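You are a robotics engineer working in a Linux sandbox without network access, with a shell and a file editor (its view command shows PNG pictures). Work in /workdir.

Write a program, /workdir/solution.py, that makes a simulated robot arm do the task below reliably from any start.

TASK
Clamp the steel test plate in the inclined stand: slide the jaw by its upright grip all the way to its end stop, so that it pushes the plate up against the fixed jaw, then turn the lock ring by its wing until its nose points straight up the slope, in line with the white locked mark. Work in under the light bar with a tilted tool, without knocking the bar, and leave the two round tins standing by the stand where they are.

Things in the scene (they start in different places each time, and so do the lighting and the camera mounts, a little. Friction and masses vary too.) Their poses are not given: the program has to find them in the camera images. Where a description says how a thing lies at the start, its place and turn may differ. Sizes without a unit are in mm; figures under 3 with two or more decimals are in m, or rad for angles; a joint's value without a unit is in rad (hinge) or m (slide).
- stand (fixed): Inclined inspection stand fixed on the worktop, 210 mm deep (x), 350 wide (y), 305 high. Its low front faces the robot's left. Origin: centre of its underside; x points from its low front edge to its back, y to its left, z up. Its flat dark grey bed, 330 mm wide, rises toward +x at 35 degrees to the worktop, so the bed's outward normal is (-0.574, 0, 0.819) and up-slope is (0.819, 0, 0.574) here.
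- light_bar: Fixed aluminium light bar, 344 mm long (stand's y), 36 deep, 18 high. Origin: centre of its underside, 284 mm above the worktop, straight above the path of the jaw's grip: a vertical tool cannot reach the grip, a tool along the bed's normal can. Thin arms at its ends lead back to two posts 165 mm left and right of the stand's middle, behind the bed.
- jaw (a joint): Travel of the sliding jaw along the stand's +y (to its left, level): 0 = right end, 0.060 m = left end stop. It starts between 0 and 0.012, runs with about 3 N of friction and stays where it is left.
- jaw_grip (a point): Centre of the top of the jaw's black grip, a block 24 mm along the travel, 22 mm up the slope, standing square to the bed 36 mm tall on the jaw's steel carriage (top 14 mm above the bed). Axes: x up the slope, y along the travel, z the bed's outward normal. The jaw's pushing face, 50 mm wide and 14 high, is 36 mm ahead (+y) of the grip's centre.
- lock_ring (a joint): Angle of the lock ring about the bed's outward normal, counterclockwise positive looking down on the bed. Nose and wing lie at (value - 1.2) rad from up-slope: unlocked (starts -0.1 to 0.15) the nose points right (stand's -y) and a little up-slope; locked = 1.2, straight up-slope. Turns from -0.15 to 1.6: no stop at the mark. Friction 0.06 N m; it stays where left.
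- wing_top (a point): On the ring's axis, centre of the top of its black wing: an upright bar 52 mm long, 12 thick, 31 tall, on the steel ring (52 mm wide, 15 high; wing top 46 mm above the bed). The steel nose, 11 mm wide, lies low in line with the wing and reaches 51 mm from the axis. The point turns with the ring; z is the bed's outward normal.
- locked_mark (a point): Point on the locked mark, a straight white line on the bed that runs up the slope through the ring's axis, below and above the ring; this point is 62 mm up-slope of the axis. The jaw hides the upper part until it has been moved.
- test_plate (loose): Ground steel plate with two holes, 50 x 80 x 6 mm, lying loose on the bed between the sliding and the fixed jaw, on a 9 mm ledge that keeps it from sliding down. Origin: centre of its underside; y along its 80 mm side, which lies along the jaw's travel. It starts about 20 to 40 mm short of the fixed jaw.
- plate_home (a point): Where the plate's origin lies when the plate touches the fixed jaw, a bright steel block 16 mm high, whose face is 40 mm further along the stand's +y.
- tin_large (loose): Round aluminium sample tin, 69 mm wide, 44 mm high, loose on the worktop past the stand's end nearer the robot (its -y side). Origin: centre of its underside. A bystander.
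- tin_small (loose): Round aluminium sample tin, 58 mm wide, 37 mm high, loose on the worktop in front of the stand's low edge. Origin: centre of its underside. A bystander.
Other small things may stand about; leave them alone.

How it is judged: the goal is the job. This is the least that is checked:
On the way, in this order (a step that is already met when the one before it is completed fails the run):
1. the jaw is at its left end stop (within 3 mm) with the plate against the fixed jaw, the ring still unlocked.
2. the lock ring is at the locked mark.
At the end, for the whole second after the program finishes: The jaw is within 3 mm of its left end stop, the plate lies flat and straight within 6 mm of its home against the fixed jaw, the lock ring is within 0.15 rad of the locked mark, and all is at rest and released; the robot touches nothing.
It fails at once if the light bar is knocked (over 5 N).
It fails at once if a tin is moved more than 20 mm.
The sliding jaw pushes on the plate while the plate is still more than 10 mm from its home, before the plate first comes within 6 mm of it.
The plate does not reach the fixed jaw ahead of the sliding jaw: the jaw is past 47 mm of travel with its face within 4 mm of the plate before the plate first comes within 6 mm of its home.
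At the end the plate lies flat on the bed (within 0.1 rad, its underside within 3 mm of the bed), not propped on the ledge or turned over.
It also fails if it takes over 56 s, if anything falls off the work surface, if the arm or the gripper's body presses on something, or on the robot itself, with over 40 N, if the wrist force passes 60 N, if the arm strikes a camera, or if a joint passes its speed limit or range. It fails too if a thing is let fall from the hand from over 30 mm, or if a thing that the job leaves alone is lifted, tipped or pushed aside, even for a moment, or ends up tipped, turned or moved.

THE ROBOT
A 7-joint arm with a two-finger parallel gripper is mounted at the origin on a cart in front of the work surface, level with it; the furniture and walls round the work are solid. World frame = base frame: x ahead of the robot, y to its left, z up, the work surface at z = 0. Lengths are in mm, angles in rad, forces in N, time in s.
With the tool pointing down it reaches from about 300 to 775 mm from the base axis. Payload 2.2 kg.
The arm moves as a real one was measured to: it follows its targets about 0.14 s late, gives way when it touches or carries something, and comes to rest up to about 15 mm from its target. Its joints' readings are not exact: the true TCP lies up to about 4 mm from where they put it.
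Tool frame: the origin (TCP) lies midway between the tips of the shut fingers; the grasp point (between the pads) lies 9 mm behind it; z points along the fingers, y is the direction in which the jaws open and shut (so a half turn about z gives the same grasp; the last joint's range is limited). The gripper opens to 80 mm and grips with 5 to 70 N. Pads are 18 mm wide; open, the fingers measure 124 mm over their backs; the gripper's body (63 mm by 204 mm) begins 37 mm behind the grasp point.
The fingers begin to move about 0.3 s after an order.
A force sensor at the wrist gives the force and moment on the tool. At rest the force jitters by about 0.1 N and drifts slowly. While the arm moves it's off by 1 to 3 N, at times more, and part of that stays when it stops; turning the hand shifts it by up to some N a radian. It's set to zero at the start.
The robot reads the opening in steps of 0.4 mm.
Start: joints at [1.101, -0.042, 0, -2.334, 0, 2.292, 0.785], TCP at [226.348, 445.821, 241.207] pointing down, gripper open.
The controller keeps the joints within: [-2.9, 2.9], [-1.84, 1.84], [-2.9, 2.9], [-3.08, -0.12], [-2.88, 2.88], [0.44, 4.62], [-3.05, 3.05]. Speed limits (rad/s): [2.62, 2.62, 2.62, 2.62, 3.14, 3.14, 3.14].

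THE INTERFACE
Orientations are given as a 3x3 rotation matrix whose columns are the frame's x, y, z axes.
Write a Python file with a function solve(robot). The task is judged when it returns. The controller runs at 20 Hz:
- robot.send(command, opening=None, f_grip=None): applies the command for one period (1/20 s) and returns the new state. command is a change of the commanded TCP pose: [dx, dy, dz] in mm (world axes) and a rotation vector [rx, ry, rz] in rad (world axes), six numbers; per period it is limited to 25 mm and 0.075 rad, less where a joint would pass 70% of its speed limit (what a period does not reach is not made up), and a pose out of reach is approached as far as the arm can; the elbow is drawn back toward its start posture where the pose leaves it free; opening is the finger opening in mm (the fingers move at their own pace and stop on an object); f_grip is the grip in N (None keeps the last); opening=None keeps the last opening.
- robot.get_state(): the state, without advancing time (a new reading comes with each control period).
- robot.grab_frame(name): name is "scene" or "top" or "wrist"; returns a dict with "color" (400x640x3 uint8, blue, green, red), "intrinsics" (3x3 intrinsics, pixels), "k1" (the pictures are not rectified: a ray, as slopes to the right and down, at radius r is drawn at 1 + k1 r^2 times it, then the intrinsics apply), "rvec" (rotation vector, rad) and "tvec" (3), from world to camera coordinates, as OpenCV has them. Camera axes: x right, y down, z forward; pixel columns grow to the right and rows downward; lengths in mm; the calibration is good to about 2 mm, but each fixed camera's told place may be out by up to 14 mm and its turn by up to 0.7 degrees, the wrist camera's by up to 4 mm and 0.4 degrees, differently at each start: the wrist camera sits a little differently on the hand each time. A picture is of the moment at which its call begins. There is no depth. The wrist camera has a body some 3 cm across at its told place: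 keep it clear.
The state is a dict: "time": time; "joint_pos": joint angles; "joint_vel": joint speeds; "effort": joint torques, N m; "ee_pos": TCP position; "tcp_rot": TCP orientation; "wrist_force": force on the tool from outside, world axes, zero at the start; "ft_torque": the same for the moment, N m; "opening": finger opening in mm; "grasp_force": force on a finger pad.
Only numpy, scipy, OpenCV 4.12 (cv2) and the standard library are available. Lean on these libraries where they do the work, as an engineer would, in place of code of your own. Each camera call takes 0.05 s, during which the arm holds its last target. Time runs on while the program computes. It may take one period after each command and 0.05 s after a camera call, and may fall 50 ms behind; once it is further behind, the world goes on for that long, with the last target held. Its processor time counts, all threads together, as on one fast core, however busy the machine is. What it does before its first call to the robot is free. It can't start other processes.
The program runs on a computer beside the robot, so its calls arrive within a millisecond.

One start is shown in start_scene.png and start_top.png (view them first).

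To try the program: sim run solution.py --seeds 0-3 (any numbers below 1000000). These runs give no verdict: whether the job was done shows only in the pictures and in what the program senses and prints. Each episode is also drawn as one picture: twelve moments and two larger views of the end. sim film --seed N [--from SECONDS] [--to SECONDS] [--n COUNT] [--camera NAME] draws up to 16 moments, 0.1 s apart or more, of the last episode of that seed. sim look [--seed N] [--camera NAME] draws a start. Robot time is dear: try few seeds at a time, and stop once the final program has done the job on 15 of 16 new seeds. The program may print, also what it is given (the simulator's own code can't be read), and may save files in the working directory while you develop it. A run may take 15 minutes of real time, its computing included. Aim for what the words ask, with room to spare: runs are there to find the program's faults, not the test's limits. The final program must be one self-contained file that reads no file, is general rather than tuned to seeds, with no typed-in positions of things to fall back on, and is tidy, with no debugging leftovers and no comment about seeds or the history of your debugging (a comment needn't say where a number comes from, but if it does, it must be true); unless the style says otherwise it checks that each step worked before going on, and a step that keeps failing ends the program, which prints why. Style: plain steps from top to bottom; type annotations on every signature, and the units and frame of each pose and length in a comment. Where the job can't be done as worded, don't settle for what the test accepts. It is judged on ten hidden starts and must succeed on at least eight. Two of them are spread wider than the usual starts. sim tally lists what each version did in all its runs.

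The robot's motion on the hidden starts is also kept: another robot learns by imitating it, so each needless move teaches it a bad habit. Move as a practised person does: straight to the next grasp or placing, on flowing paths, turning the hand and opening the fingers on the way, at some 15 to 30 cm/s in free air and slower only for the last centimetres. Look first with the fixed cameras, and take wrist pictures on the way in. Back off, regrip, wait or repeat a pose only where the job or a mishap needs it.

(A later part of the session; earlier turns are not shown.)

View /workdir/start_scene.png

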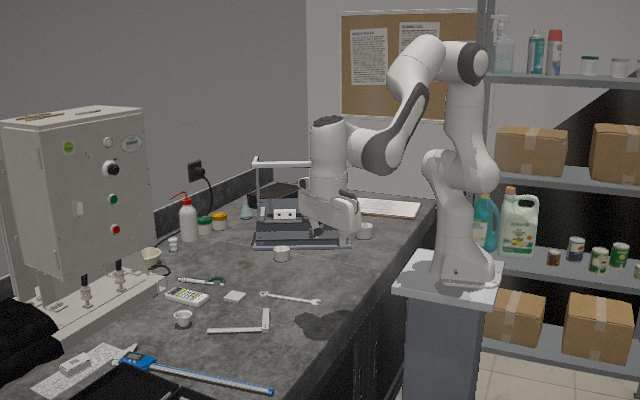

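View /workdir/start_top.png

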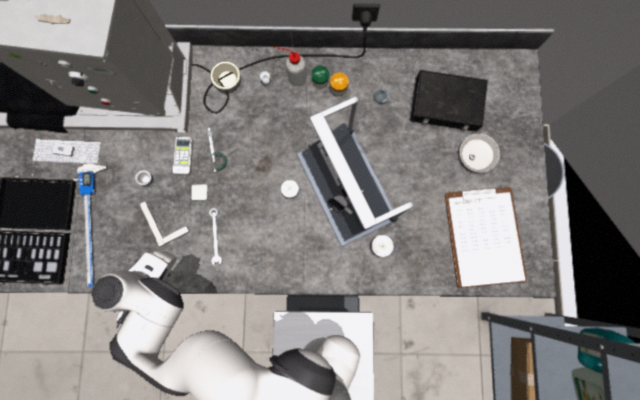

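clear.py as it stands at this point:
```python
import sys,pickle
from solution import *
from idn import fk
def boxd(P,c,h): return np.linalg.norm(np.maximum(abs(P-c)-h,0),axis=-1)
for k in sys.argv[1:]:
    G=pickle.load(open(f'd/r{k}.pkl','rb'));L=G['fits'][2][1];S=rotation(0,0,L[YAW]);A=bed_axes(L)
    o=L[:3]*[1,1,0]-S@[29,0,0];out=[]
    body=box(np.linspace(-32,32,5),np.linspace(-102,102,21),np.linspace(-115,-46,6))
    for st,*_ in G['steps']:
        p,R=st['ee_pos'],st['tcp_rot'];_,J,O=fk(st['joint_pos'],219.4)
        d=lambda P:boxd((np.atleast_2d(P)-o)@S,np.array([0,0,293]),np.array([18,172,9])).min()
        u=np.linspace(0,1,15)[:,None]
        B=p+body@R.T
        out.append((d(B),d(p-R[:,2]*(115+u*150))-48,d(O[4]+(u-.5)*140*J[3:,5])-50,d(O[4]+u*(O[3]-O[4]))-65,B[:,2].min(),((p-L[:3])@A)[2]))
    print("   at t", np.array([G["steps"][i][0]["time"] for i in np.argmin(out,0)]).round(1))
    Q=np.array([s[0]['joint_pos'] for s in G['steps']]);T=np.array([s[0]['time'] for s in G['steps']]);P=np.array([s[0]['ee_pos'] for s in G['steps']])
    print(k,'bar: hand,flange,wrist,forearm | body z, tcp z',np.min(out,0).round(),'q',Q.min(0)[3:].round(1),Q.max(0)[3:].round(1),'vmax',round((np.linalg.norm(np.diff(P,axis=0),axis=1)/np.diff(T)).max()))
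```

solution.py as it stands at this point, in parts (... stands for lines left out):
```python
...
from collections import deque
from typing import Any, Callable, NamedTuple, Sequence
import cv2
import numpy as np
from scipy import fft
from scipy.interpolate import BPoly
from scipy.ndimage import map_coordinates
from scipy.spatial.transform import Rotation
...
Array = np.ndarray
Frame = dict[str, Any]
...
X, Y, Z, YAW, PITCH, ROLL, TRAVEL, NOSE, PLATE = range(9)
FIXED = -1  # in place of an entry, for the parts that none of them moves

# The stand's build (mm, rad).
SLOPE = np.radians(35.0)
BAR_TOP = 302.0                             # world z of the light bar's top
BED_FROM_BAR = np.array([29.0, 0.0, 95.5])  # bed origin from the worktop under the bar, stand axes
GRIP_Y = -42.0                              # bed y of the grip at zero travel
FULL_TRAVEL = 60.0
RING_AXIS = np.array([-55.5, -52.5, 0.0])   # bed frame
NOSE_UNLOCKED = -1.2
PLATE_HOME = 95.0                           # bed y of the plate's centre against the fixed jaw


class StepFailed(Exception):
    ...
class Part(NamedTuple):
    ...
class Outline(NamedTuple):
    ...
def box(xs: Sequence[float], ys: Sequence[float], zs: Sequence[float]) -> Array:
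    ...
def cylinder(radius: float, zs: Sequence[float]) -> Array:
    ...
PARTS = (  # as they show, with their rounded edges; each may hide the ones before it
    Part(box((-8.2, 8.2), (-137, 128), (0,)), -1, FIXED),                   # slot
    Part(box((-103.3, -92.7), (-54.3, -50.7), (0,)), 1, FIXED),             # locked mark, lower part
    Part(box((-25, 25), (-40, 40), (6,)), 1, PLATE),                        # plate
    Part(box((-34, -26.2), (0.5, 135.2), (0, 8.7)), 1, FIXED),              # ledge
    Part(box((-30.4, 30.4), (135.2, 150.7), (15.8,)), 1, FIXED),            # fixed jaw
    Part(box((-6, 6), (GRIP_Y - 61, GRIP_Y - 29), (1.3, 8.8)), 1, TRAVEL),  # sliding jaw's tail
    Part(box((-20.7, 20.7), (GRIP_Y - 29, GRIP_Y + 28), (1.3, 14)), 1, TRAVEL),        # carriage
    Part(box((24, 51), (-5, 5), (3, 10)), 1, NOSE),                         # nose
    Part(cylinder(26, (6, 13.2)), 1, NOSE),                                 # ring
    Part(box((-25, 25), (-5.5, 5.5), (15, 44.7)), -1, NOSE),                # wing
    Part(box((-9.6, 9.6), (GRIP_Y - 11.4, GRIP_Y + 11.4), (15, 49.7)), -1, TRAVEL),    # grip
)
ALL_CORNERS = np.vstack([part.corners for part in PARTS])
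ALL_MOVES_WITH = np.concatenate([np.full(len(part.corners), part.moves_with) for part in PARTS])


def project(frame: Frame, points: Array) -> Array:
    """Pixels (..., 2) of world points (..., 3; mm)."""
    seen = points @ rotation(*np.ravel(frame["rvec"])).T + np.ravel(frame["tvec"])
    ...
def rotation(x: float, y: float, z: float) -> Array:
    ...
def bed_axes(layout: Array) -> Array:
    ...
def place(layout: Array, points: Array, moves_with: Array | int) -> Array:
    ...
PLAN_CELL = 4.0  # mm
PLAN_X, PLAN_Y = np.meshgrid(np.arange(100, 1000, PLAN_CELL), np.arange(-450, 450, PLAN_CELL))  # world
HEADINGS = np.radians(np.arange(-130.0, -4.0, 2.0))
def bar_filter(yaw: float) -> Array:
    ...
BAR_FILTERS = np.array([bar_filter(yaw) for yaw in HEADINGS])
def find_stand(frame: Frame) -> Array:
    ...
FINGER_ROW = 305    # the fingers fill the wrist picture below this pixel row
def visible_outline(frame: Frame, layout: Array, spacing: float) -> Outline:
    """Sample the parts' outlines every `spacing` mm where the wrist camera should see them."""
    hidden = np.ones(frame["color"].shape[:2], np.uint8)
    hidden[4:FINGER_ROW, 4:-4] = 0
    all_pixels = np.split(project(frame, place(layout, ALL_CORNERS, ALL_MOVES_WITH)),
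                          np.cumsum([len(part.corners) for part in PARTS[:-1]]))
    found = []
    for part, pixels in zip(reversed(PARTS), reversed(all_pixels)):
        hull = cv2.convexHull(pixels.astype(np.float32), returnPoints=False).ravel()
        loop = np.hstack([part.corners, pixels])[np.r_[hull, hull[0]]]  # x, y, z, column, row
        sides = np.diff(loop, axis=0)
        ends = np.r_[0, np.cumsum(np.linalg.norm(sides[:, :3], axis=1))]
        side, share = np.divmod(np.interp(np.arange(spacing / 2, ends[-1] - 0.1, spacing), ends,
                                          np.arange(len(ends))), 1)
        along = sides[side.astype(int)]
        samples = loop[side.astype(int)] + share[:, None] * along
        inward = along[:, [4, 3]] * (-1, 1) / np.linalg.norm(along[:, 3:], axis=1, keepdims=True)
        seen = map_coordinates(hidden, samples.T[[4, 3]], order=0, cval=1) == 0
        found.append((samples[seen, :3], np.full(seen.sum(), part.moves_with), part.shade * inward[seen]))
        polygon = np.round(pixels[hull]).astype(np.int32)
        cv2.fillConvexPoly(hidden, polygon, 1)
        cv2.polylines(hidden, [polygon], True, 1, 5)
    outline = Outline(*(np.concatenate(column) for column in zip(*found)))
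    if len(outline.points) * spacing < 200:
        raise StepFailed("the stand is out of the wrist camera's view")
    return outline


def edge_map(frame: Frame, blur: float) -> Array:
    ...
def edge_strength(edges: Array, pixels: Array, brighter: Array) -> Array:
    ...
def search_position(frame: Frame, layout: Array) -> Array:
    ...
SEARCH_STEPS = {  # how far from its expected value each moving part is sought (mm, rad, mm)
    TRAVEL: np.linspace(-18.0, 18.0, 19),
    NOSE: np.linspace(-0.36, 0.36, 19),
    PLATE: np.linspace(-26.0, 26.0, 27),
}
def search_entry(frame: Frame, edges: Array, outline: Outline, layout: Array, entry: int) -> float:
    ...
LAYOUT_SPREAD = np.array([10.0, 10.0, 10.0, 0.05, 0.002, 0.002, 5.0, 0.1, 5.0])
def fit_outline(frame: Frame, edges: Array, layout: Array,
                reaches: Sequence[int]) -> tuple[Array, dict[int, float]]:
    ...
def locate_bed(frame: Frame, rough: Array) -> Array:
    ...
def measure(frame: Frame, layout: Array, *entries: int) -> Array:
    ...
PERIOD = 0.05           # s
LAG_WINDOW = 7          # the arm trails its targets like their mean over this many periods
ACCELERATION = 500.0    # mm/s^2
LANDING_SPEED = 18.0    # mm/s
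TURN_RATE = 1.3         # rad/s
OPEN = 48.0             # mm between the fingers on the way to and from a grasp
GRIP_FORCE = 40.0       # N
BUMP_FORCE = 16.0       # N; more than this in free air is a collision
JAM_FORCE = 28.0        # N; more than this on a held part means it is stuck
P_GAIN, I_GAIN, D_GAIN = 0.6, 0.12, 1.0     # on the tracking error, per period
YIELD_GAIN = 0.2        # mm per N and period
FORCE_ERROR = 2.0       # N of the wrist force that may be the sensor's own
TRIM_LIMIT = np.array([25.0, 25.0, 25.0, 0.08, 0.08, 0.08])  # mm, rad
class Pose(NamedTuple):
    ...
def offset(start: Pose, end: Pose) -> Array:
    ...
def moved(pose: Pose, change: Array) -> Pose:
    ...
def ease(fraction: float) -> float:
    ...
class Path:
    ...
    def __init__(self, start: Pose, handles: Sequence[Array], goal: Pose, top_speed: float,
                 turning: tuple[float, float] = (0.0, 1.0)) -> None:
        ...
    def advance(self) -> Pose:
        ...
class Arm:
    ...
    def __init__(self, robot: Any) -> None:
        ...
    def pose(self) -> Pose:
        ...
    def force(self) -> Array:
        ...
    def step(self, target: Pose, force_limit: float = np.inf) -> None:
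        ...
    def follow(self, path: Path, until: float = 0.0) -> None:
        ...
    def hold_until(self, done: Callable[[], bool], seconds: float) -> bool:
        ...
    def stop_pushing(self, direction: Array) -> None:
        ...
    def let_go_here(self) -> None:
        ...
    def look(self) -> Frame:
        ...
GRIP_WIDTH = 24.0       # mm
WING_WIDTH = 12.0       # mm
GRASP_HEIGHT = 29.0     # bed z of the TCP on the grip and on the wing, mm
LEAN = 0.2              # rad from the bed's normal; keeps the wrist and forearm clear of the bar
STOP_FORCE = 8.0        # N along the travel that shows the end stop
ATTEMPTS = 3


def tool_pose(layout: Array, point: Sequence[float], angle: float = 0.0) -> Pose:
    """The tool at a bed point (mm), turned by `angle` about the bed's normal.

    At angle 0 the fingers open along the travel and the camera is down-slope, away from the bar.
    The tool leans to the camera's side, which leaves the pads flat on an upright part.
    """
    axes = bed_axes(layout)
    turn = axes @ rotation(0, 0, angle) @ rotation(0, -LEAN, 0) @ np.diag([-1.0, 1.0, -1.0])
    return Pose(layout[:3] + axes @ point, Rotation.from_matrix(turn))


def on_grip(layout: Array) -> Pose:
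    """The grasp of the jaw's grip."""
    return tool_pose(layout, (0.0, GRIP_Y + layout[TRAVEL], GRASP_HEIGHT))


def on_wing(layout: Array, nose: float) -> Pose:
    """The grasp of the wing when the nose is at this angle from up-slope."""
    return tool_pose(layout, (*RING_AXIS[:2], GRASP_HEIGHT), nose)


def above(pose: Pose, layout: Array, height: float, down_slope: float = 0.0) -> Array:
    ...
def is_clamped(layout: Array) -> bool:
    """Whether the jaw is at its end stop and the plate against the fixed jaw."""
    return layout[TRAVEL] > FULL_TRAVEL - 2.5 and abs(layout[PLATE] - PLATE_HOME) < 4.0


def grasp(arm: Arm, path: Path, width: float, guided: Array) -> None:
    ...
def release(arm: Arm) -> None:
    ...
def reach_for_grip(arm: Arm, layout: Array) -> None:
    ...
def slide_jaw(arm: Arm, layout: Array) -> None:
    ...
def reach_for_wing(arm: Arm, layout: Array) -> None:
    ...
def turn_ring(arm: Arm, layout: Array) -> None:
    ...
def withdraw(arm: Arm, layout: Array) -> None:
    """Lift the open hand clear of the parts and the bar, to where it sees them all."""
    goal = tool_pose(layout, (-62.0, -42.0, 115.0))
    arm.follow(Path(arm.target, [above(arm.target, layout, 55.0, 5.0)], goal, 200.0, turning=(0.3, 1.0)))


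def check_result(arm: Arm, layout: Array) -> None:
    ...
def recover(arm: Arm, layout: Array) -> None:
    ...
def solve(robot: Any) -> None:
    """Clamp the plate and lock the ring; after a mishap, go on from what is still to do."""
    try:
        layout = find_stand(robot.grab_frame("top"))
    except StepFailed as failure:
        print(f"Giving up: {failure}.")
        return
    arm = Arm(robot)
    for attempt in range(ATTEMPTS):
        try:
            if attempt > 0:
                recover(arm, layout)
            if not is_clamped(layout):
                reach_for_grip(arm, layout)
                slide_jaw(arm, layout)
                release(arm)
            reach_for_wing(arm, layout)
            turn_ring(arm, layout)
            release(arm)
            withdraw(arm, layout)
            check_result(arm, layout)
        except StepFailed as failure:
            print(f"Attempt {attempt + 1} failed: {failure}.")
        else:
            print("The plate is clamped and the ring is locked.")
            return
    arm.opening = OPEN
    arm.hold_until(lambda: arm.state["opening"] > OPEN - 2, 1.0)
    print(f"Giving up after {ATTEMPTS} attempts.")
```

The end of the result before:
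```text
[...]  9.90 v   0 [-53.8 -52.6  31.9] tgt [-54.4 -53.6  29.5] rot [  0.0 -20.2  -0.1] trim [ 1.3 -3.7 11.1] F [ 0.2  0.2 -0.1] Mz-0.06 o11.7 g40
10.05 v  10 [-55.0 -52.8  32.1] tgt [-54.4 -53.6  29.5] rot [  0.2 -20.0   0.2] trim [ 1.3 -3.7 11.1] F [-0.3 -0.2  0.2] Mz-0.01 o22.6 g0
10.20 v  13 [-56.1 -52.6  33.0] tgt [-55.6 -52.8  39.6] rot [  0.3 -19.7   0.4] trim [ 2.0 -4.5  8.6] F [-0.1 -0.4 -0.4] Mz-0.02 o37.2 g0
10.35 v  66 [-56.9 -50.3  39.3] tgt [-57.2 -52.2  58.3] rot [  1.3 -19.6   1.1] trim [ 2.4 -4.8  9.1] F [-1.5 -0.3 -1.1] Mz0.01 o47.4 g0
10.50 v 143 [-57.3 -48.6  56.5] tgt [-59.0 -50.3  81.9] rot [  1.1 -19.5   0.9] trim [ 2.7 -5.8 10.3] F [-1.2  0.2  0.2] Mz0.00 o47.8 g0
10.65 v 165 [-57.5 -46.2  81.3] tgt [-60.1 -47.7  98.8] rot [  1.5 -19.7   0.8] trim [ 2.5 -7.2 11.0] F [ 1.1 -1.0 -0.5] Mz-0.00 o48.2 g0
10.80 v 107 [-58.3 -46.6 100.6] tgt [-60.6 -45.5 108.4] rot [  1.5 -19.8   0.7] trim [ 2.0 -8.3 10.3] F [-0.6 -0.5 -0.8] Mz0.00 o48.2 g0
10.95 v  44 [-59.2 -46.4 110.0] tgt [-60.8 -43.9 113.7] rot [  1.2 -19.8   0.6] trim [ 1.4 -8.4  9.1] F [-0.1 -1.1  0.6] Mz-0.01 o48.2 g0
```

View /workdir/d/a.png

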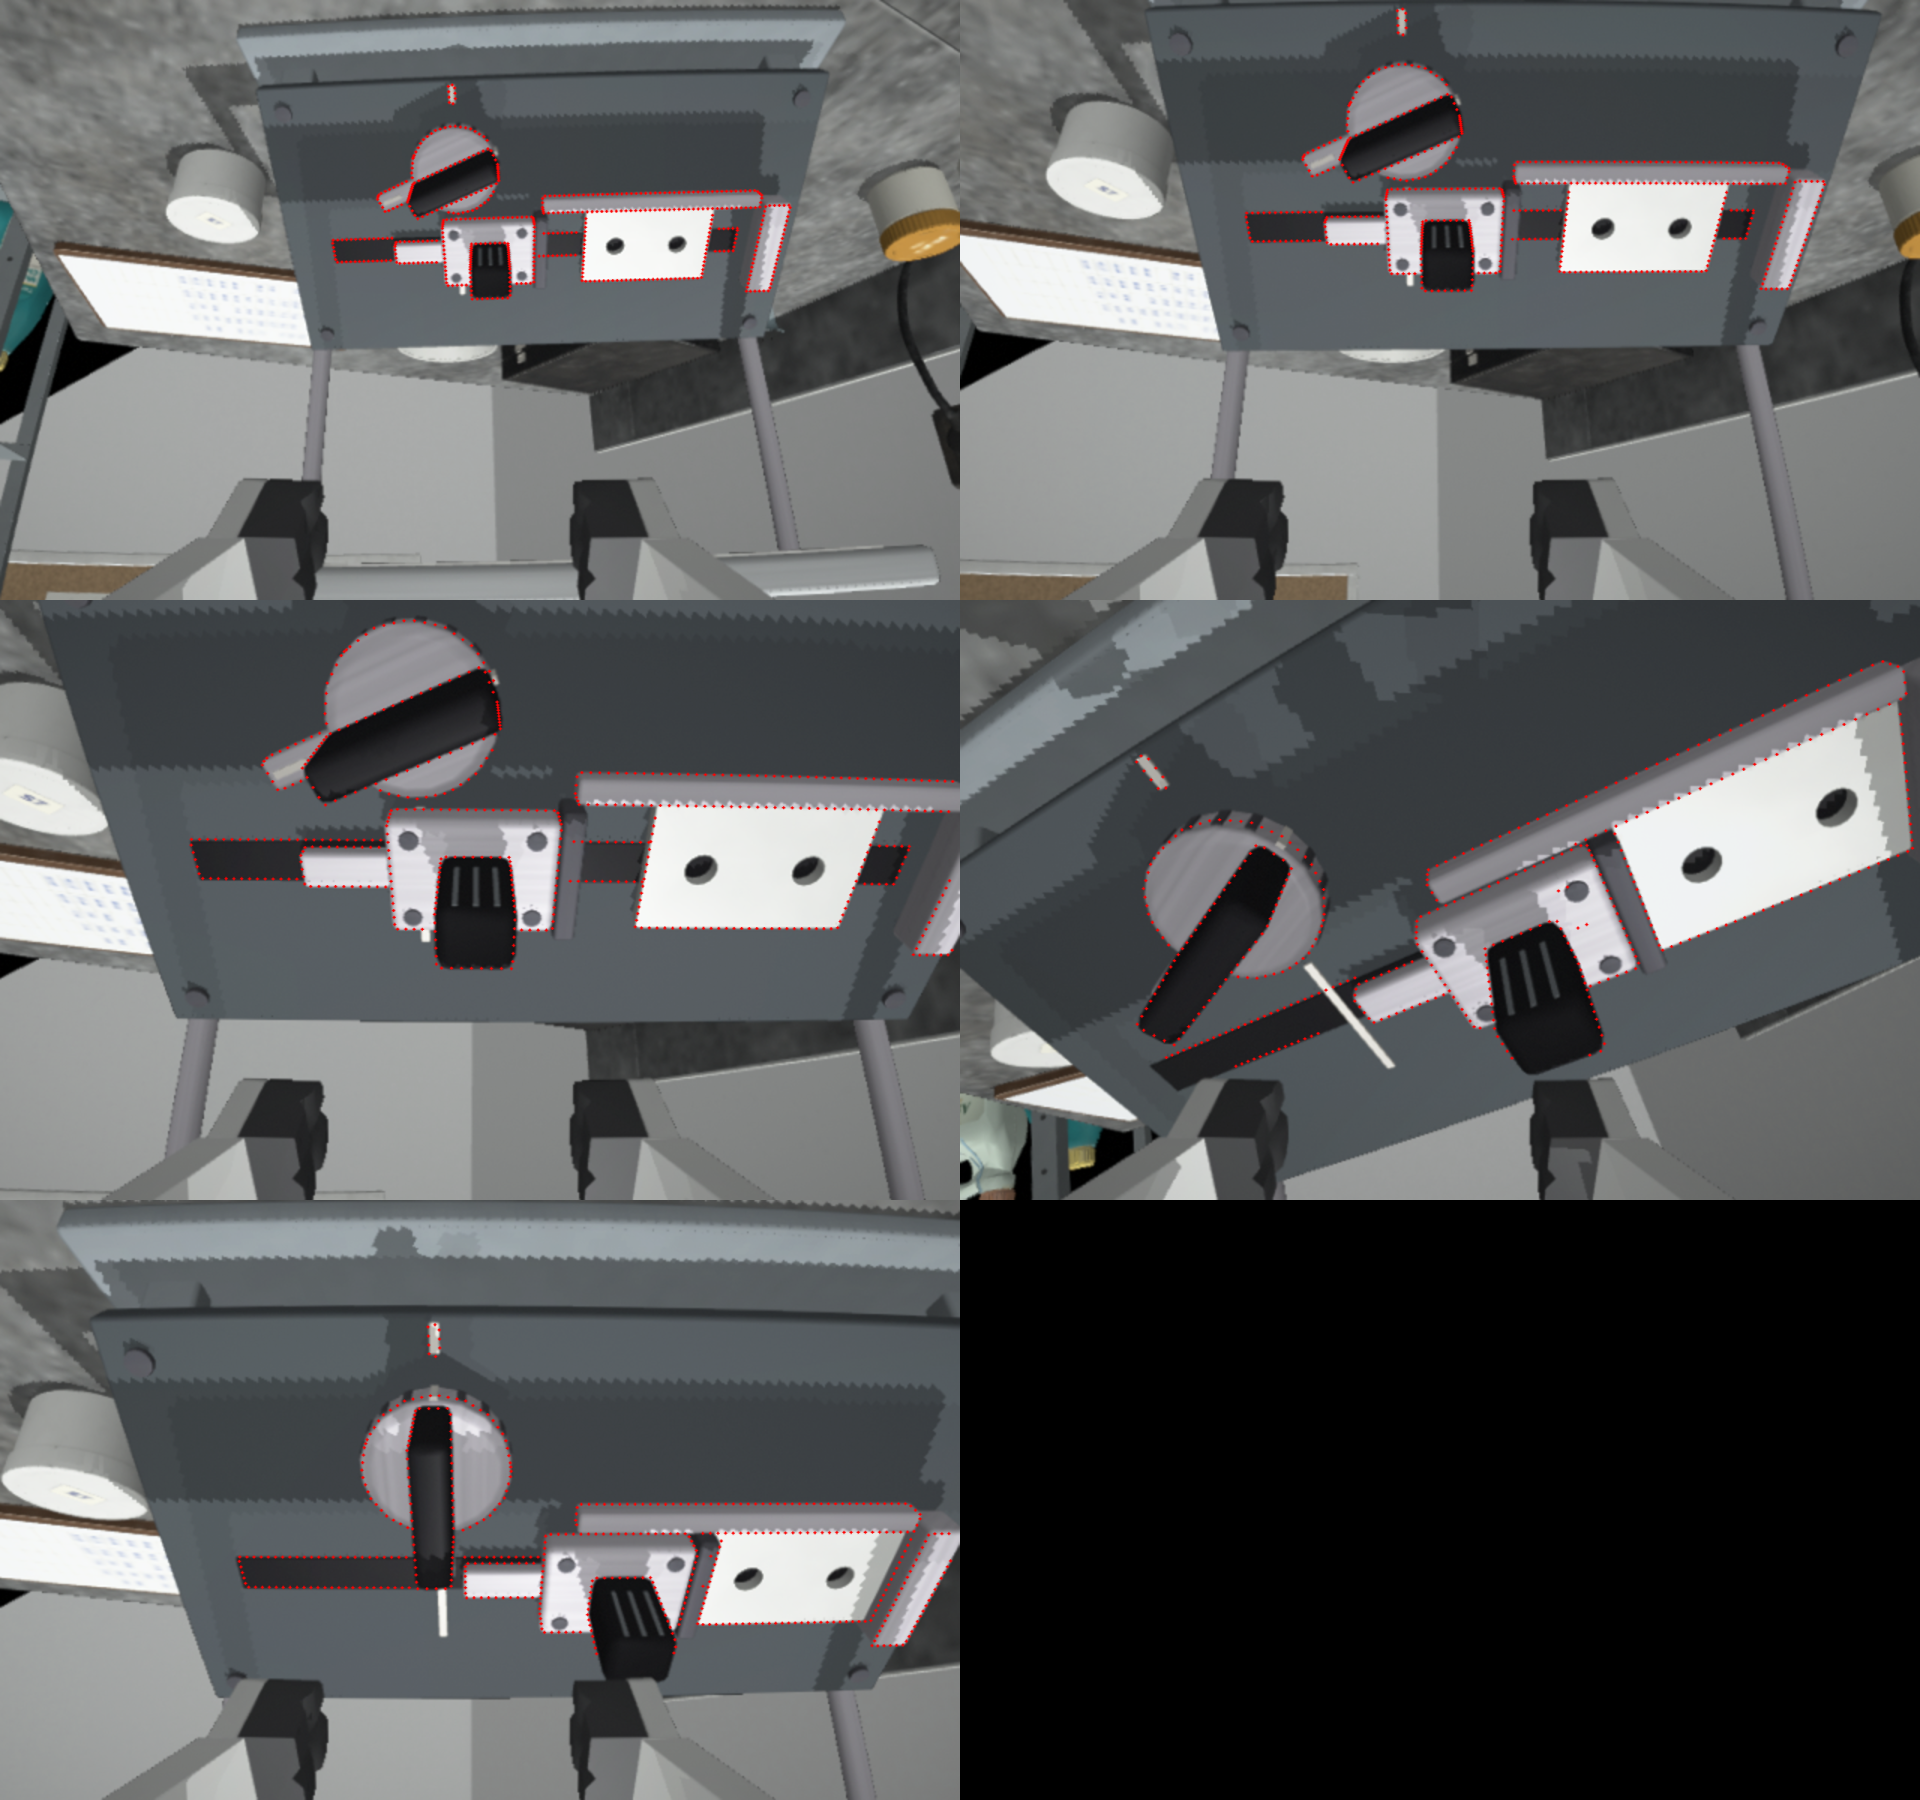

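```bash
cd /workdir; python3 - <<'E'
s=open('solution.py').read()
def rep(a,b):
    global s
    assert s.count(a)==1,(a,s.count(a)); s=s.replace(a,b)
a=s.index("PARTS = (");b=s.index("ALL_CORNERS =")
s=s[:a]+'''GRIP_AT = np.array([0.0, GRIP_Y, 0.0])
PARTS = (  # as they show, with their rounded edges; each may hide the ones before it
    Part(box((-8.2, 8.2), (-137, 128), (0,)), -1, FIXED),                       # slot
    Part(box((-103.3, -92.7), (-54.3, -50.7), (0,)), 1, FIXED),                 # locked mark, lower part
    Part(box((-25, 25), (-40, 40), (6,)), 1, PLATE),                            # plate
    Part(cylinder(4.8, (3,)) + (0, -20, 0), -1, PLATE),                         # its holes
    Part(cylinder(4.8, (3,)) + (0, 20, 0), -1, PLATE),
    Part(box((-34, -26.2), (0.5, 135.2), (0, 8.7)), 1, FIXED),                  # ledge
    Part(box((-30.4, 30.4), (135.2, 150.7), (15.8,)), 1, FIXED),                # fixed jaw
    Part(box((-25, 25), (29, 37), (1, 14)) + GRIP_AT, 0, TRAVEL),               # pushing face
    Part(box((-6, 6), (-61, -29), (1.3, 8.8)) + GRIP_AT, 1, TRAVEL),            # carriage's tail
    Part(box((-20.7, 20.7), (-29, 28), (1.3, 14)) + GRIP_AT, 1, TRAVEL),        # carriage
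    Part(box((24, 51), (-5, 5), (3, 10)), 1, NOSE),                             # nose
    Part(cylinder(26, (6, 13.2)), 1, NOSE),                                     # ring
    Part(box((-25, 25), (-5.5, 5.5), (15, 44.7)), -1, NOSE),                    # wing
    Part(box((-9.6, 9.6), (-11.4, 11.4), (15, 49.7)) + GRIP_AT, -1, TRAVEL),    # grip
)
'''+s[b:]
rep("GRIP_AT = np.array([0.0, GRIP_Y, 0.0])\n","")
rep("GRIP_Y = -42.0                              # bed y of the grip at zero travel","GRIP_AT = np.array([0.0, -42.0, 0.0])       # bed frame, under the grip at zero travel")
rep("(0.0, GRIP_Y + layout[TRAVEL], GRASP_HEIGHT)","GRIP_AT + (0.0, layout[TRAVEL], GRASP_HEIGHT)")
rep("(*RING_AXIS[:2], GRASP_HEIGHT)","RING_AXIS + (0.0, 0.0, GRASP_HEIGHT)")
rep("point: Sequence[float], angle","point: Array, angle")
rep("tool_pose(layout, (-62.0, -42.0, 115.0))","tool_pose(layout, RING_AXIS + (-6.0, 10.0, 115.0))")
rep("-1 darker","-1 darker, 0 only hides others")
rep("seen = map_coordinates(hidden, samples.T[[4, 3]], order=0, cval=1) == 0","seen = (map_coordinates(hidden, samples.T[[4, 3]], order=0, cval=1) == 0) & (part.shade != 0)")
rep("abs(layout[PLATE] - PLATE_HOME) < 4.0","layout[PLATE] > PLATE_HOME - 4.0")
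open('solution.py','w').write(s)
E
cat > stress.py <<'E'
import pickle,sys
from solution import *
np.set_printoptions(precision=2,suppress=True,linewidth=190)
rng=np.random.default_rng(0)
for k in map(int,sys.argv[1:]):
  G=pickle.load(open(f'd/r{k}.pkl','rb'));print(k,*[measure(f,L,TRAVEL,NOSE,PLATE)[6:] for f,L,_ in G['fits']])
  f=G['frames'][0]
  px=project(f,np.dstack([PLAN_X,PLAN_Y,np.full_like(PLAN_X,BAR_TOP)]));plan=cv2.remap(f['color'],px.astype(np.float32),None,1).min(2)
  c=fft.irfft2(fft.rfft2(plan.astype(np.float32))*BAR_FILTERS,plan.shape).max(0);i=np.unravel_index(c.argmax(),c.shape)
  far=np.hypot(PLAN_X-PLAN_X[i],PLAN_Y-PLAN_Y[i])>40
  bad=0;worst=np.zeros(9);T=G['fits'][1][1]
  for n in range(25):
    L=find_stand(f) if n==0 else L0.copy(); L0=L.copy() if n==0 else L0
    a=rng.uniform(0,7);L[:2]=T[:2]+rng.uniform(15,36)*np.array([np.cos(a),np.sin(a)]);L[3]=T[3]+rng.uniform(-.06,.06);L[2]+=rng.uniform(-3,3)
    g=rng.uniform(.55,1.4);fr=[{**x[0],'color':np.clip(x[0]['color']*g+rng.normal(0,2,(400,640,1)),0,255).astype(np.uint8)} for x in G['fits'][:2]]
    try: worst=np.maximum(worst,abs(measure(fr[1],locate_bed(fr[0],L),TRAVEL,NOSE,PLATE)-T))
    except StepFailed as e: bad+=1
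  print('    bar',round(c.max()),'next',round(c[far].max()),'refused',bad,'worst',worst)
E
python3 stress.py 1 2 3 4 5 6 7 8
```

```text
1 [11.08 -1.1  63.64] [11.14 -1.11 63.56] [11.21 -1.11 63.75] [60.39 -1.12 94.43] [59.36 -0.01 94.29]
    bar 87 next 59 refused 0 worst [0.11 0.2  0.1  0.   0.   0.   0.18 0.02 0.18]
2 [ 5.18 -1.16 62.93] [ 5.2  -1.16 62.9 ] [ 5.52 -1.17 62.88] [60.52 -1.19 94.41] [59.53 -0.01 94.46]
    bar 95 next 62 refused 0 worst [0.05 0.28 0.1  0.   0.   0.   0.29 0.02 0.06]
3 [10.22 -1.14 63.58] [10.09 -1.15 63.66] [10.19 -1.15 63.65] [60.46 -1.15 94.24] [58.67 -0.02 92.68]
    bar 106 next 76 refused 0 worst [0.09 0.25 0.17 0.   0.   0.   0.35 0.01 0.12]
4 [ 7.42 -1.07 63.14] [ 7.53 -1.07 63.06] [ 7.71 -1.08 63.1 ] [60.28 -1.08 94.68] [59.51 -0.02 94.64]
    bar 105 next 62 refused 0 worst [0.13 0.07 0.15 0.   0.   0.   0.23 0.02 0.12]
5 [ 3.06 -1.06 69.33] [ 3.29 -1.05 69.36] [ 3.35 -1.07 69.54] [59.79 -1.07 94.73] [59.6  -0.03 94.8 ]
    bar 99 next 59 refused 0 worst [0.1  0.13 0.31 0.   0.   0.   0.11 0.02 0.4 ]
6 [ 8.52 -1.16 67.51] [ 8.56 -1.16 67.59] [ 8.61 -1.17 67.42] [60.52 -1.17 94.35] [59.91 -0.   94.58]
    bar 92 next 61 refused 0 worst [0.09 0.1  0.1  0.   0.   0.   0.04 0.   0.12]
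7 [-0.21 -1.17 71.61] [-0.1  -1.17 71.82] [-0.09 -1.17 71.6 ] [60.51 -1.18 94.22] [59.68  0.   94.39]
    bar 127 next 79 refused 0 worst [0.12 0.08 0.13 0.   0.   0.   0.05 0.   0.15]
8 [-0.39 -1.23 63.14] [-0.52 -1.24 63.18] [-0.62 -1.24 63.13] [60.04 -1.25 94.71] [59.56 -0.01 94.58]
    bar 103 next 67 refused 0 worst [0.06 0.04 0.04 0.   0.   0.   0.02 0.   0.11]
```

```bash
cd /workdir; python3 - <<'E'
s=open('solution.py').read()
s=s.replace('''            print("The plate is clamped and the ring is locked.")
''','''            print(f"Clamped and locked: jaw at {layout[TRAVEL]:.1f} mm, plate "
                  f"{PLATE_HOME - layout[PLATE]:.1f} mm from home, nose {layout[NOSE]:+.2f} rad off the mark.")
''')
open('solution.py','w').write(s)
E
cat > fa.txt <<'E'
_sj=slide_jaw;_tr=turn_ring;_n={'s':0,'t':0}
def slide_jaw(arm,L):
    _n['s']+=1
    if _n['s']>1: return _sj(arm,L)
    al=bed_axes(L)[:,1];p=Path(arm.target,[],Pose(arm.target.position+(50-L[TRAVEL])*al,arm.target.turn),90)
    arm.follow(p);arm.hold_until(lambda:False,.3);arm.stop_pushing(al);L[TRAVEL],L[PLATE]=60,95
def turn_ring(arm,L):
    _n['t']+=1
    if _n['t']>1: return _tr(arm,L)
    M=L.copy();s=arm.target;t=np.r_[0,0,0,offset(s,on_wing(L,-.25))[3:]]
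    for i in range(36): arm.step(moved(s,t*ease(i/28)))
    L[NOSE]=0
E
cat > fb.txt <<'E'
_lb=locate_bed;_g=grasp;_n={'s':0,'t':0}
def locate_bed(f,L):
    _n['s']+=1
    if _n['s']==1: raise StepFailed('injected')
    return _lb(f,L)
def grasp(arm,path,w,guided):
    _n['t']+=1
    if _n['t']==1: path.goal=Pose(path.goal.position+26*path.goal.turn.as_matrix()[:,1],path.goal.turn)
    return _g(arm,path,w,guided)
E
cat solution.py fa.txt harness.txt > dev.py; sim run dev.py --seeds 9;cat solution.py fb.txt harness.txt > dev.py; sim run dev.py --seeds 10; python3 clear.py 9 10; sed -n '/^# Moving/,$p' solution.py
```

```text
seed 9: ran (22.0 s, 0.05 s of it while the program computed)
  peaks (forces smoothed over 0.04 s; joint_speed as a share of its limit): {'wrist_N': 10.85, 'joint_speed': 0.39}
  printed:
    Attempt 1 failed: the plate is not clamped.
    Attempt 2 failed: the lock ring is -0.26 rad from its mark.
    Clamped and locked: jaw at 59.9 mm, plate 0.7 mm from home, nose -0.01 rad off the mark.
    rough [629.854 -52.852  95.5    -0.908]
    2.2 [618.749 -56.786  95.698  -0.899  -0.      0.001  10.098  -1.063  72.508] [0.74 0.91 1.   1.  ]
    2.55 [617.685 -55.919  94.832  -0.899   0.      0.     10.139  -1.063  72.663] [0.76 0.99 1.   1.  ]
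    2.95 [617.198 -54.811  95.079  -0.9     0.     -0.001  10.118  -1.067  72.694] [0.85 0.99 1.   1.  ]
    6.4 [615.918 -55.395  97.015  -0.906   0.     -0.     49.884  -1.076  84.484] [0.79 0.84 0.88 1.  ]
    7.65 [617.922 -54.916  96.124  -0.896  -0.     -0.002  49.25   -1.07   84.387] [0.87 0.88 0.9  0.88]
    7.65 [617.895 -54.856  96.101  -0.895  -0.     -0.002  49.234  -1.07   84.244] [0.86 0.88 0.93 0.98]
    7.7 [617.959 -54.873  96.136  -0.897  -0.     -0.001  49.254  -1.069  84.422] [0.86 0.88 0.9  0.87]
    7.75 [617.985 -54.815  96.129  -0.896  -0.     -0.001  49.242  -1.07   84.272] [0.86 0.87 0.95 0.98]
    8.35 [617.863 -54.887  96.1    -0.897   0.     -0.002  49.301  -1.055  84.198] [0.87 0.89 0.92 0.98]
    11.45 [615.825 -55.186  97.132  -0.907   0.     -0.     60.236  -1.071  94.79 ] [0.81 0.83 0.88 1.  ]
    16.15 [617.807 -54.627  96.299  -0.897   0.     -0.002  59.867  -0.262  94.278] [0.86 0.85 0.88 1.  ]
    16.95 [617.995 -54.937  95.902  -0.897   0.     -0.002  59.86   -0.254  94.287] [0.87 0.86 0.88 0.92]
    16.95 [618.013 -54.939  95.876  -0.896   0.     -0.001  59.805  -0.254  94.158] [0.88 0.87 0.91 1.  ]
    17.45 [618.122 -55.52   96.205  -0.901   0.     -0.001  59.907  -0.258  94.81 ] [0.84 0.81 0.91 0.96]
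    20.65 [617.916 -54.745  96.3    -0.898   0.     -0.001  59.875  -0.009  94.349] [0.87 0.84 0.93 0.98]
    log 9
seed 9 drawn, picture: /workdir/pics/film_14_9.png
1 run
seed 10: ran (14.85 s)
  peaks (forces smoothed over 0.04 s; joint_speed as a share of its limit): {'wrist_N': 31.25, 'joint_speed': 0.33}
  printed:
    Attempt 1 failed: injected.
    Attempt 2 failed: the hand met a force of 29 N.
    Clamped and locked: jaw at 59.6 mm, plate 0.0 mm from home, nose -0.01 rad off the mark.
    rough [ 569.919 -153.251   95.5     -1.222]
    3.85 [ 571.959 -158.922   96.413   -1.212   -0.      -0.004    5.578   -1.22    58.465] [0.84 0.97 0.84 1.  ]
    3.85 [ 571.927 -158.97    96.377   -1.212   -0.      -0.003    5.63    -1.218   58.485] [0.88 0.97 0.9  1.  ]
    3.9 [ 571.971 -158.889   96.413   -1.212   -0.      -0.004    5.508   -1.221   58.4  ] [0.87 0.97 0.86 1.  ]
    3.95 [ 571.904 -158.88    96.371   -1.212   -0.      -0.003    5.619   -1.216   58.537] [0.87 0.97 0.9  1.  ]
    4.5 [ 571.443 -158.289   96.155   -1.213   -0.      -0.004    5.731   -1.216   58.532] [0.85 0.96 0.93 1.  ]
    8.2 [ 571.923 -158.88    96.293   -1.212   -0.001   -0.004   40.585   -1.22    74.094] [0.82 0.17 0.88 0.41]
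    8.2 [ 572.103 -159.266   96.175   -1.209   -0.001   -0.003   59.726   -1.222   94.996] [0.86 0.85 0.91 1.  ]
    9.1 [ 569.98  -157.362   95.258   -1.204   -0.      -0.002   59.597   -1.224   94.276] [0.85 0.84 0.86 1.  ]
    13.5 [ 572.201 -158.943   96.239   -1.211   -0.001   -0.004   59.61    -0.011   94.985] [0.88 0.83 0.83 1.  ]
    log 10
seed 10 drawn, picture: /workdir/pics/film_15_10.png
1 run
   at t [ 6.8 10.7 10.7  4.3 13.2 18.8]
9 bar: hand,flange,wrist,forearm | body z, tcp z [30. 48. 21. 22. 59. 29.] q [-2.5 -1.7  2.  -0.3] [-2.1  0.   2.6  0.9] vmax 260
   at t [ 9.7  7.   6.   6.  10.6 12.6]
10 bar: hand,flange,wrist,forearm | body z, tcp z [32. 51. 22. 25. 55. 29.] q [-2.5 -1.5  1.9 -0.2] [-2.1  0.   2.5  1. ] vmax 253
# Moving
# ---------------------------------------------------------------------------------------------

PERIOD = 0.05           # s
LAG_WINDOW = 7          # the arm trails its targets like their mean over this many periods
ACCELERATION = 500.0    # mm/s^2
LANDING_SPEED = 18.0    # mm/s
TURN_RATE = 1.3         # rad/s
OPEN = 48.0             # mm between the fingers on the way to and from a grasp
GRIP_FORCE = 40.0       # N
BUMP_FORCE = 16.0       # N; more than this in free air is a collision
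JAM_FORCE = 28.0        # N; more than this on a held part means it is stuck
P_GAIN, I_GAIN, D_GAIN = 0.6, 0.12, 1.0     # on the tracking error, per period
YIELD_GAIN = 0.2        # mm per N and period
FORCE_ERROR = 2.0       # N of the wrist force that may be the sensor's own
TRIM_LIMIT = np.array([25.0, 25.0, 25.0, 0.08, 0.08, 0.08])  # mm, rad


class Pose(NamedTuple):
    """A TCP pose in the world frame."""
    position: Array     # mm
    turn: Rotation


def offset(start: Pose, end: Pose) -> Array:
    """The shift (mm) and rotation vector (rad) from one pose to another, world axes."""
    return np.r_[end.position - start.position, (end.turn * start.turn.inv()).as_rotvec()]


def moved(pose: Pose, change: Array) -> Pose:
    """The pose after a shift (mm) and a rotation vector (rad), world axes."""
    return Pose(pose.position + change[:3], Rotation.from_rotvec(change[3:]) * pose.turn)


def ease(fraction: float) -> float:
    """A smooth step from 0 to 1, whose steepest slope is 1.5."""
    fraction = min(max(fraction, 0.0), 1.0)
    return fraction * fraction * (3 - 2 * fraction)


class Path:
    """A Bezier curve of the TCP, whose goal can be corrected while it is being followed."""

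    def __init__(self, start: Pose, handles: Sequence[Array], goal: Pose, top_speed: float,
                 turning: tuple[float, float] = (0.0, 1.0)) -> None:
        """`handles` are world points (mm), `top_speed` is in mm/s, and the hand turns between
        the two shares of the way given in `turning`."""
        controls = np.array([start.position, *handles, goal.position])
        self.points = BPoly(controls[:, None], [0, 1])(np.linspace(0, 1, 200))
        self.distances = np.r_[0, np.cumsum(np.linalg.norm(np.diff(self.points, axis=0), axis=1))]
        self.length = self.left = self.distances[-1]    # mm in all, and still to go
        self.start, self.first_goal, self.goal = start, goal, goal
        self.turn, self.turning = offset(start, goal)[3:], turning
        turn_time = max(1.5 * np.linalg.norm(self.turn) / TURN_RATE, PERIOD)
        self.top_speed = min(top_speed, self.length * (turning[1] - turning[0]) / turn_time)
        self.speed = 0.0
        self.correction = np.zeros(6)                   # the part of the goal's change made so far

    def advance(self) -> Pose:
        """The pose one period further on; the speed falls off toward the goal."""
        if self.left <= 0:
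            return self.goal
        braking = min(np.sqrt(ACCELERATION * self.left + LANDING_SPEED ** 2), LANDING_SPEED + 3.5 * self.left)
        self.speed = min(self.speed + ACCELERATION * PERIOD, self.top_speed, braking)
        step = min(self.speed * PERIOD, self.left)
        self.correction += max(0.15, step / self.left) * (offset(self.first_goal, self.goal) - self.correction)
        self.left -= step
        done, (first, last) = self.length - self.left, self.turning
        position = np.array([np.interp(done, self.distances, axis) for axis in self.points.T])
        turn = Rotation.from_rotvec(self.turn * ease((done / self.length - first) / (last - first)))
        return moved(Pose(position, turn * self.start.turn), self.correction)


class Arm:
    """Keeps the TCP on its targets in spite of joint friction, and yields to what it holds."""

    def __init__(self, robot: Any) -> None:
        self.robot = robot
        self.state = robot.get_state()
        self.target = self.commanded = self.pose
        self.past_targets = deque([self.target] * LAG_WINDOW, maxlen=LAG_WINDOW)
        self.trim = np.zeros(6)             # added to the target: mm and rad, world axes
        self.last_error = np.zeros(6)
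        self.guided = np.zeros((3, 3))      # projects onto the directions that a held part blocks
        self.force_zero = np.zeros(3)       # N, world axes
        self.opening = OPEN                 # mm

    @property
    def pose(self) -> Pose:
        """The measured TCP pose."""
        return Pose(np.array(self.state["ee_pos"]), Rotation.from_matrix(self.state["tcp_rot"]))

    @property
    def force(self) -> Array:
        """The outside force on the tool (N, world axes)."""
        return self.state["wrist_force"] - self.force_zero

    def step(self, target: Pose, force_limit: float = np.inf) -> None:
        """Go toward the target for one period: PID where the hand is free, yielding where guided."""
        pose = self.pose
        error = np.mean([offset(pose, past) for past in self.past_targets], axis=0)
        error[:3] -= self.guided @ error[:3]
        change = error - self.last_error
        change[:3] -= self.guided @ change[:3]
        load = self.guided @ self.force
        excess = load * (1 - FORCE_ERROR / max(np.linalg.norm(load), FORCE_ERROR))
        self.trim += I_GAIN * error + np.r_[YIELD_GAIN * excess, 0, 0, 0]
        self.trim = np.clip(self.trim, -TRIM_LIMIT, TRIM_LIMIT)
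        command = offset(self.commanded, moved(target, self.trim + P_GAIN * error + D_GAIN * change))
        command[:3] /= max(1.0, np.linalg.norm(command[:3]) / 25.0)
        command[3:] /= max(1.0, np.linalg.norm(command[3:]) / 0.075)
        self.state = self.robot.send(command, self.opening, GRIP_FORCE)
        self.commanded, self.target, self.last_error = moved(self.commanded, command), target, error
        self.past_targets.append(target)
        if np.linalg.norm(self.force) > force_limit:
            raise StepFailed(f"the hand met a force of {np.linalg.norm(self.force):.0f} N")

    def follow(self, path: Path, until: float = 0.0) -> None:
        """Follow the path in free air until `until` mm of it are left, without slowing for that."""
        while path.left > until:
            earlier, self.state = self.state, self.robot.get_state()
            missed = round((self.state["time"] - earlier["time"]) / PERIOD)  # spent on a picture
            self.past_targets.extend([self.target] * missed)
            if missed == 1:
                path.advance()  # a single period can be made up without a jerk
            self.step(path.advance(), BUMP_FORCE)

    def hold_until(self, done: Callable[[], bool], seconds: float) -> bool:
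        """Stay on the present target until `done`, for at most this long."""
        for _ in range(round(seconds / PERIOD)):
            if done():
                return True
            self.step(self.target)
        return done()

    def stop_pushing(self, direction: Array) -> None:
        """Draw the command back along this world unit vector to where the hand really is."""
        lead = offset(self.pose, self.target)[:3] @ direction
        self.target = Pose(self.target.position - lead * direction, self.target.turn)
        self.past_targets.extend([self.target] * LAG_WINDOW)
        self.trim[:3] -= (self.trim[:3] @ direction) * direction

    def let_go_here(self) -> None:
        """Take the hand's position as its target, with no guided directions."""
        position = self.pose.position
        self.trim[:3] += self.target.position - position
        self.target = Pose(position, self.target.turn)
        self.past_targets.extend([self.target] * LAG_WINDOW)
        self.guided = np.zeros((3, 3))

    def look(self) -> Frame:
        """A wrist picture."""
        return self.robot.grab_frame("wrist")


# ---------------------------------------------------------------------------------------------
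# The job
# ---------------------------------------------------------------------------------------------

GRIP_WIDTH = 24.0       # mm
WING_WIDTH = 12.0       # mm
GRASP_HEIGHT = 29.0     # bed z of the TCP on the grip and on the wing, mm
LEAN = 0.2              # rad from the bed's normal; keeps the wrist and forearm clear of the bar
STOP_FORCE = 8.0        # N along the travel that shows the end stop
ATTEMPTS = 3


def tool_pose(layout: Array, point: Array, angle: float = 0.0) -> Pose:
    """The tool at a bed point (mm), turned by `angle` about the bed's normal.

    At angle 0 the fingers open along the travel and the camera is down-slope, away from the bar.
    The tool leans to the camera's side, which leaves the pads flat on an upright part.
    """
    axes = bed_axes(layout)
    turn = axes @ rotation(0, 0, angle) @ rotation(0, -LEAN, 0) @ np.diag([-1.0, 1.0, -1.0])
    return Pose(layout[:3] + axes @ point, Rotation.from_matrix(turn))


def on_grip(layout: Array) -> Pose:
    """The grasp of the jaw's grip."""
    return tool_pose(layout, GRIP_AT + (0.0, layout[TRAVEL], GRASP_HEIGHT))


def on_wing(layout: Array, nose: float) -> Pose:
    """The grasp of the wing when the nose is at this angle from up-slope."""
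    return tool_pose(layout, RING_AXIS + (0.0, 0.0, GRASP_HEIGHT), nose)


def above(pose: Pose, layout: Array, height: float, down_slope: float = 0.0) -> Array:
    """The world point (mm) this far from the pose along the bed's normal and down its slope."""
    return pose.position + bed_axes(layout) @ (-down_slope, 0.0, height)


def is_clamped(layout: Array) -> bool:
    """Whether the jaw is at its end stop and the plate against the fixed jaw."""
    return layout[TRAVEL] > FULL_TRAVEL - 2.5 and layout[PLATE] > PLATE_HOME - 4.0


def grasp(arm: Arm, path: Path, width: float, guided: Array) -> None:
    """Finish the path and close on a part of this width (mm), which blocks the `guided` directions."""
    arm.follow(path, until=7.0)
    arm.opening = 0.0  # the fingers start late, once the hand is there
    arm.follow(path)
    arm.hold_until(lambda: arm.state["opening"] < OPEN - 4, 1.0)
    arm.force_zero = np.array(arm.state["wrist_force"])
    arm.hold_until(lambda: arm.state["opening"] < width + 8, 1.0)
    arm.guided = guided
    gripping = arm.hold_until(lambda: arm.state["grasp_force"] > GRIP_FORCE / 2, 1.0)
    if not gripping or abs(arm.state["opening"] - width) > 3:
        raise StepFailed(f"the fingers closed to {arm.state['opening']:.0f} mm, not {width:.0f} mm")


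def release(arm: Arm) -> None:
    """Ease off the load and open the fingers until they are clear of the part."""
    clear = min(arm.state["opening"] + 10, OPEN - 2)
    arm.guided, arm.opening = np.eye(3), OPEN
    arm.hold_until(lambda: arm.state["opening"] > clear and np.linalg.norm(arm.force) < BUMP_FORCE / 2, 2.0)
    arm.let_go_here()
    if arm.state["opening"] <= clear:
        raise StepFailed("the fingers did not open")


def reach_for_grip(arm: Arm, layout: Array) -> None:
    """Swing in under the light bar and grasp the grip, refining the layout on the way."""
    goal = on_grip(layout)
    height = (arm.target.position - goal.position) @ bed_axes(layout)[:, 2]
    handles = [above(goal, layout, 0.63 * height, 0.15 * height), above(goal, layout, 0.43 * height, 10.0)]
    path = Path(arm.target, handles, goal, 240.0, turning=(0.0, 0.68))
    arm.follow(path, until=230.0)
    layout[:] = locate_bed(arm.look(), layout)
    path.goal = on_grip(layout)
    arm.follow(path, until=150.0)
    layout[:] = measure(arm.look(), layout, TRAVEL, NOSE, PLATE)
    path.goal = on_grip(layout)
    arm.follow(path, until=60.0)
    layout[:] = measure(arm.look(), layout, TRAVEL)
    path.goal = on_grip(layout)
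    along = bed_axes(layout)[:, 1]
    grasp(arm, path, GRIP_WIDTH, guided=np.eye(3) - np.outer(along, along))


def slide_jaw(arm: Arm, layout: Array) -> None:
    """Push the held jaw along until it is felt to stand against its end stop."""
    along, start, first_travel = bed_axes(layout)[:, 1], arm.target, layout[TRAVEL]
    distance = max(FULL_TRAVEL - first_travel, 2.0)
    path = Path(start, [], Pose(start.position + (distance - 1.0) * along, start.turn), 90.0)
    stopped = False
    while not stopped:
        before = arm.pose
        creep = Pose(arm.target.position + LANDING_SPEED * PERIOD * along, start.turn)
        arm.step(path.advance() if path.left > 0 else creep, JAM_FORCE)
        layout[TRAVEL] = min(first_travel + offset(start, arm.pose)[:3] @ along, FULL_TRAVEL)
        layout[PLATE] = max(layout[PLATE], PLATE_HOME - FULL_TRAVEL + layout[TRAVEL])
        speed = offset(before, arm.pose)[:3] @ along / PERIOD
        stopped = layout[TRAVEL] > FULL_TRAVEL - 7 and speed < 3.0 and -arm.force @ along > STOP_FORCE
        if offset(start, arm.target)[:3] @ along > distance + 25:
            raise StepFailed("the jaw's end stop was not felt")
    arm.stop_pushing(along)
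    layout[TRAVEL], layout[PLATE] = FULL_TRAVEL, PLATE_HOME


def reach_for_wing(arm: Arm, layout: Array) -> None:
    """Arc over to the wing and grasp it, checking on the way that the plate is clamped."""
    goal = on_wing(layout, layout[NOSE])
    height = (arm.target.position - goal.position) @ bed_axes(layout)[:, 2]
    handles = [above(arm.target, layout, max(65.0 - height, 0.0), 25.0), above(goal, layout, 85.0)]
    path = Path(arm.target, handles, goal, 150.0, turning=(0.05, 0.9))
    arm.follow(path, until=0.5 * path.length)
    layout[:] = measure(arm.look(), layout, TRAVEL, NOSE, PLATE)
    if not is_clamped(layout):
        raise StepFailed("the plate is not clamped")
    path.goal = on_wing(layout, layout[NOSE])
    grasp(arm, path, WING_WIDTH, guided=np.eye(3))


def turn_ring(arm: Arm, layout: Array) -> None:
    """Turn the held wing about its axis until the nose points up the slope."""
    start, locked, normal = arm.target, on_wing(layout, 0.0), bed_axes(layout)[:, 2]
    turn = np.r_[0, 0, 0, offset(start, locked)[3:]]
    periods = round(max(1.5 * np.linalg.norm(turn) / TURN_RATE, 0.5) / PERIOD)
    for period in range(1, periods + round(1.0 / PERIOD)):
        arm.step(moved(start, turn * ease(period / periods)), JAM_FORCE)
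        layout[NOSE] = offset(locked, arm.pose)[3:] @ normal
        if period >= periods and abs(layout[NOSE]) < 0.04:
            return
    raise StepFailed("the lock ring stopped short of the mark")


def withdraw(arm: Arm, layout: Array) -> None:
    """Lift the open hand clear of the parts and the bar, to where it sees them all."""
    goal = tool_pose(layout, RING_AXIS + (-6.0, 10.0, 115.0))
    arm.follow(Path(arm.target, [above(arm.target, layout, 55.0, 5.0)], goal, 200.0, turning=(0.3, 1.0)))


def check_result(arm: Arm, layout: Array) -> None:
    """Confirm in a wrist picture that the plate is clamped and the ring is at its mark."""
    layout[:] = measure(arm.look(), layout, TRAVEL, NOSE, PLATE)
    if not is_clamped(layout):
        raise StepFailed("the plate is not clamped")
    if abs(layout[NOSE]) > 0.08:
        raise StepFailed(f"the lock ring is {layout[NOSE]:+.2f} rad from its mark")


def recover(arm: Arm, layout: Array) -> None:
    """After a failed step, let go, back off and see how the parts stand now."""
    release(arm)
    withdraw(arm, layout)
    frame = arm.look()
    layout[:] = measure(frame, locate_bed(frame, layout), TRAVEL, NOSE, PLATE)


def solve(robot: Any) -> None:
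    """Clamp the plate and lock the ring; after a mishap, go on from what is still to do."""
    try:
        layout = find_stand(robot.grab_frame("top"))
    except StepFailed as failure:
        print(f"Giving up: {failure}.")
        return
    arm = Arm(robot)
    for attempt in range(ATTEMPTS):
        try:
            if attempt > 0:
                recover(arm, layout)
            if not is_clamped(layout):
                reach_for_grip(arm, layout)
                slide_jaw(arm, layout)
                release(arm)
            reach_for_wing(arm, layout)
            turn_ring(arm, layout)
            release(arm)
            withdraw(arm, layout)
            check_result(arm, layout)
        except StepFailed as failure:
            print(f"Attempt {attempt + 1} failed: {failure}.")
        else:
            print(f"Clamped and locked: jaw at {layout[TRAVEL]:.1f} mm, plate "
                  f"{PLATE_HOME - layout[PLATE]:.1f} mm from home, nose {layout[NOSE]:+.2f} rad off the mark.")
            return
    arm.opening = OPEN
    arm.hold_until(lambda: arm.state["opening"] > OPEN - 2, 1.0)
    print(f"Giving up after {ATTEMPTS} attempts.")
```

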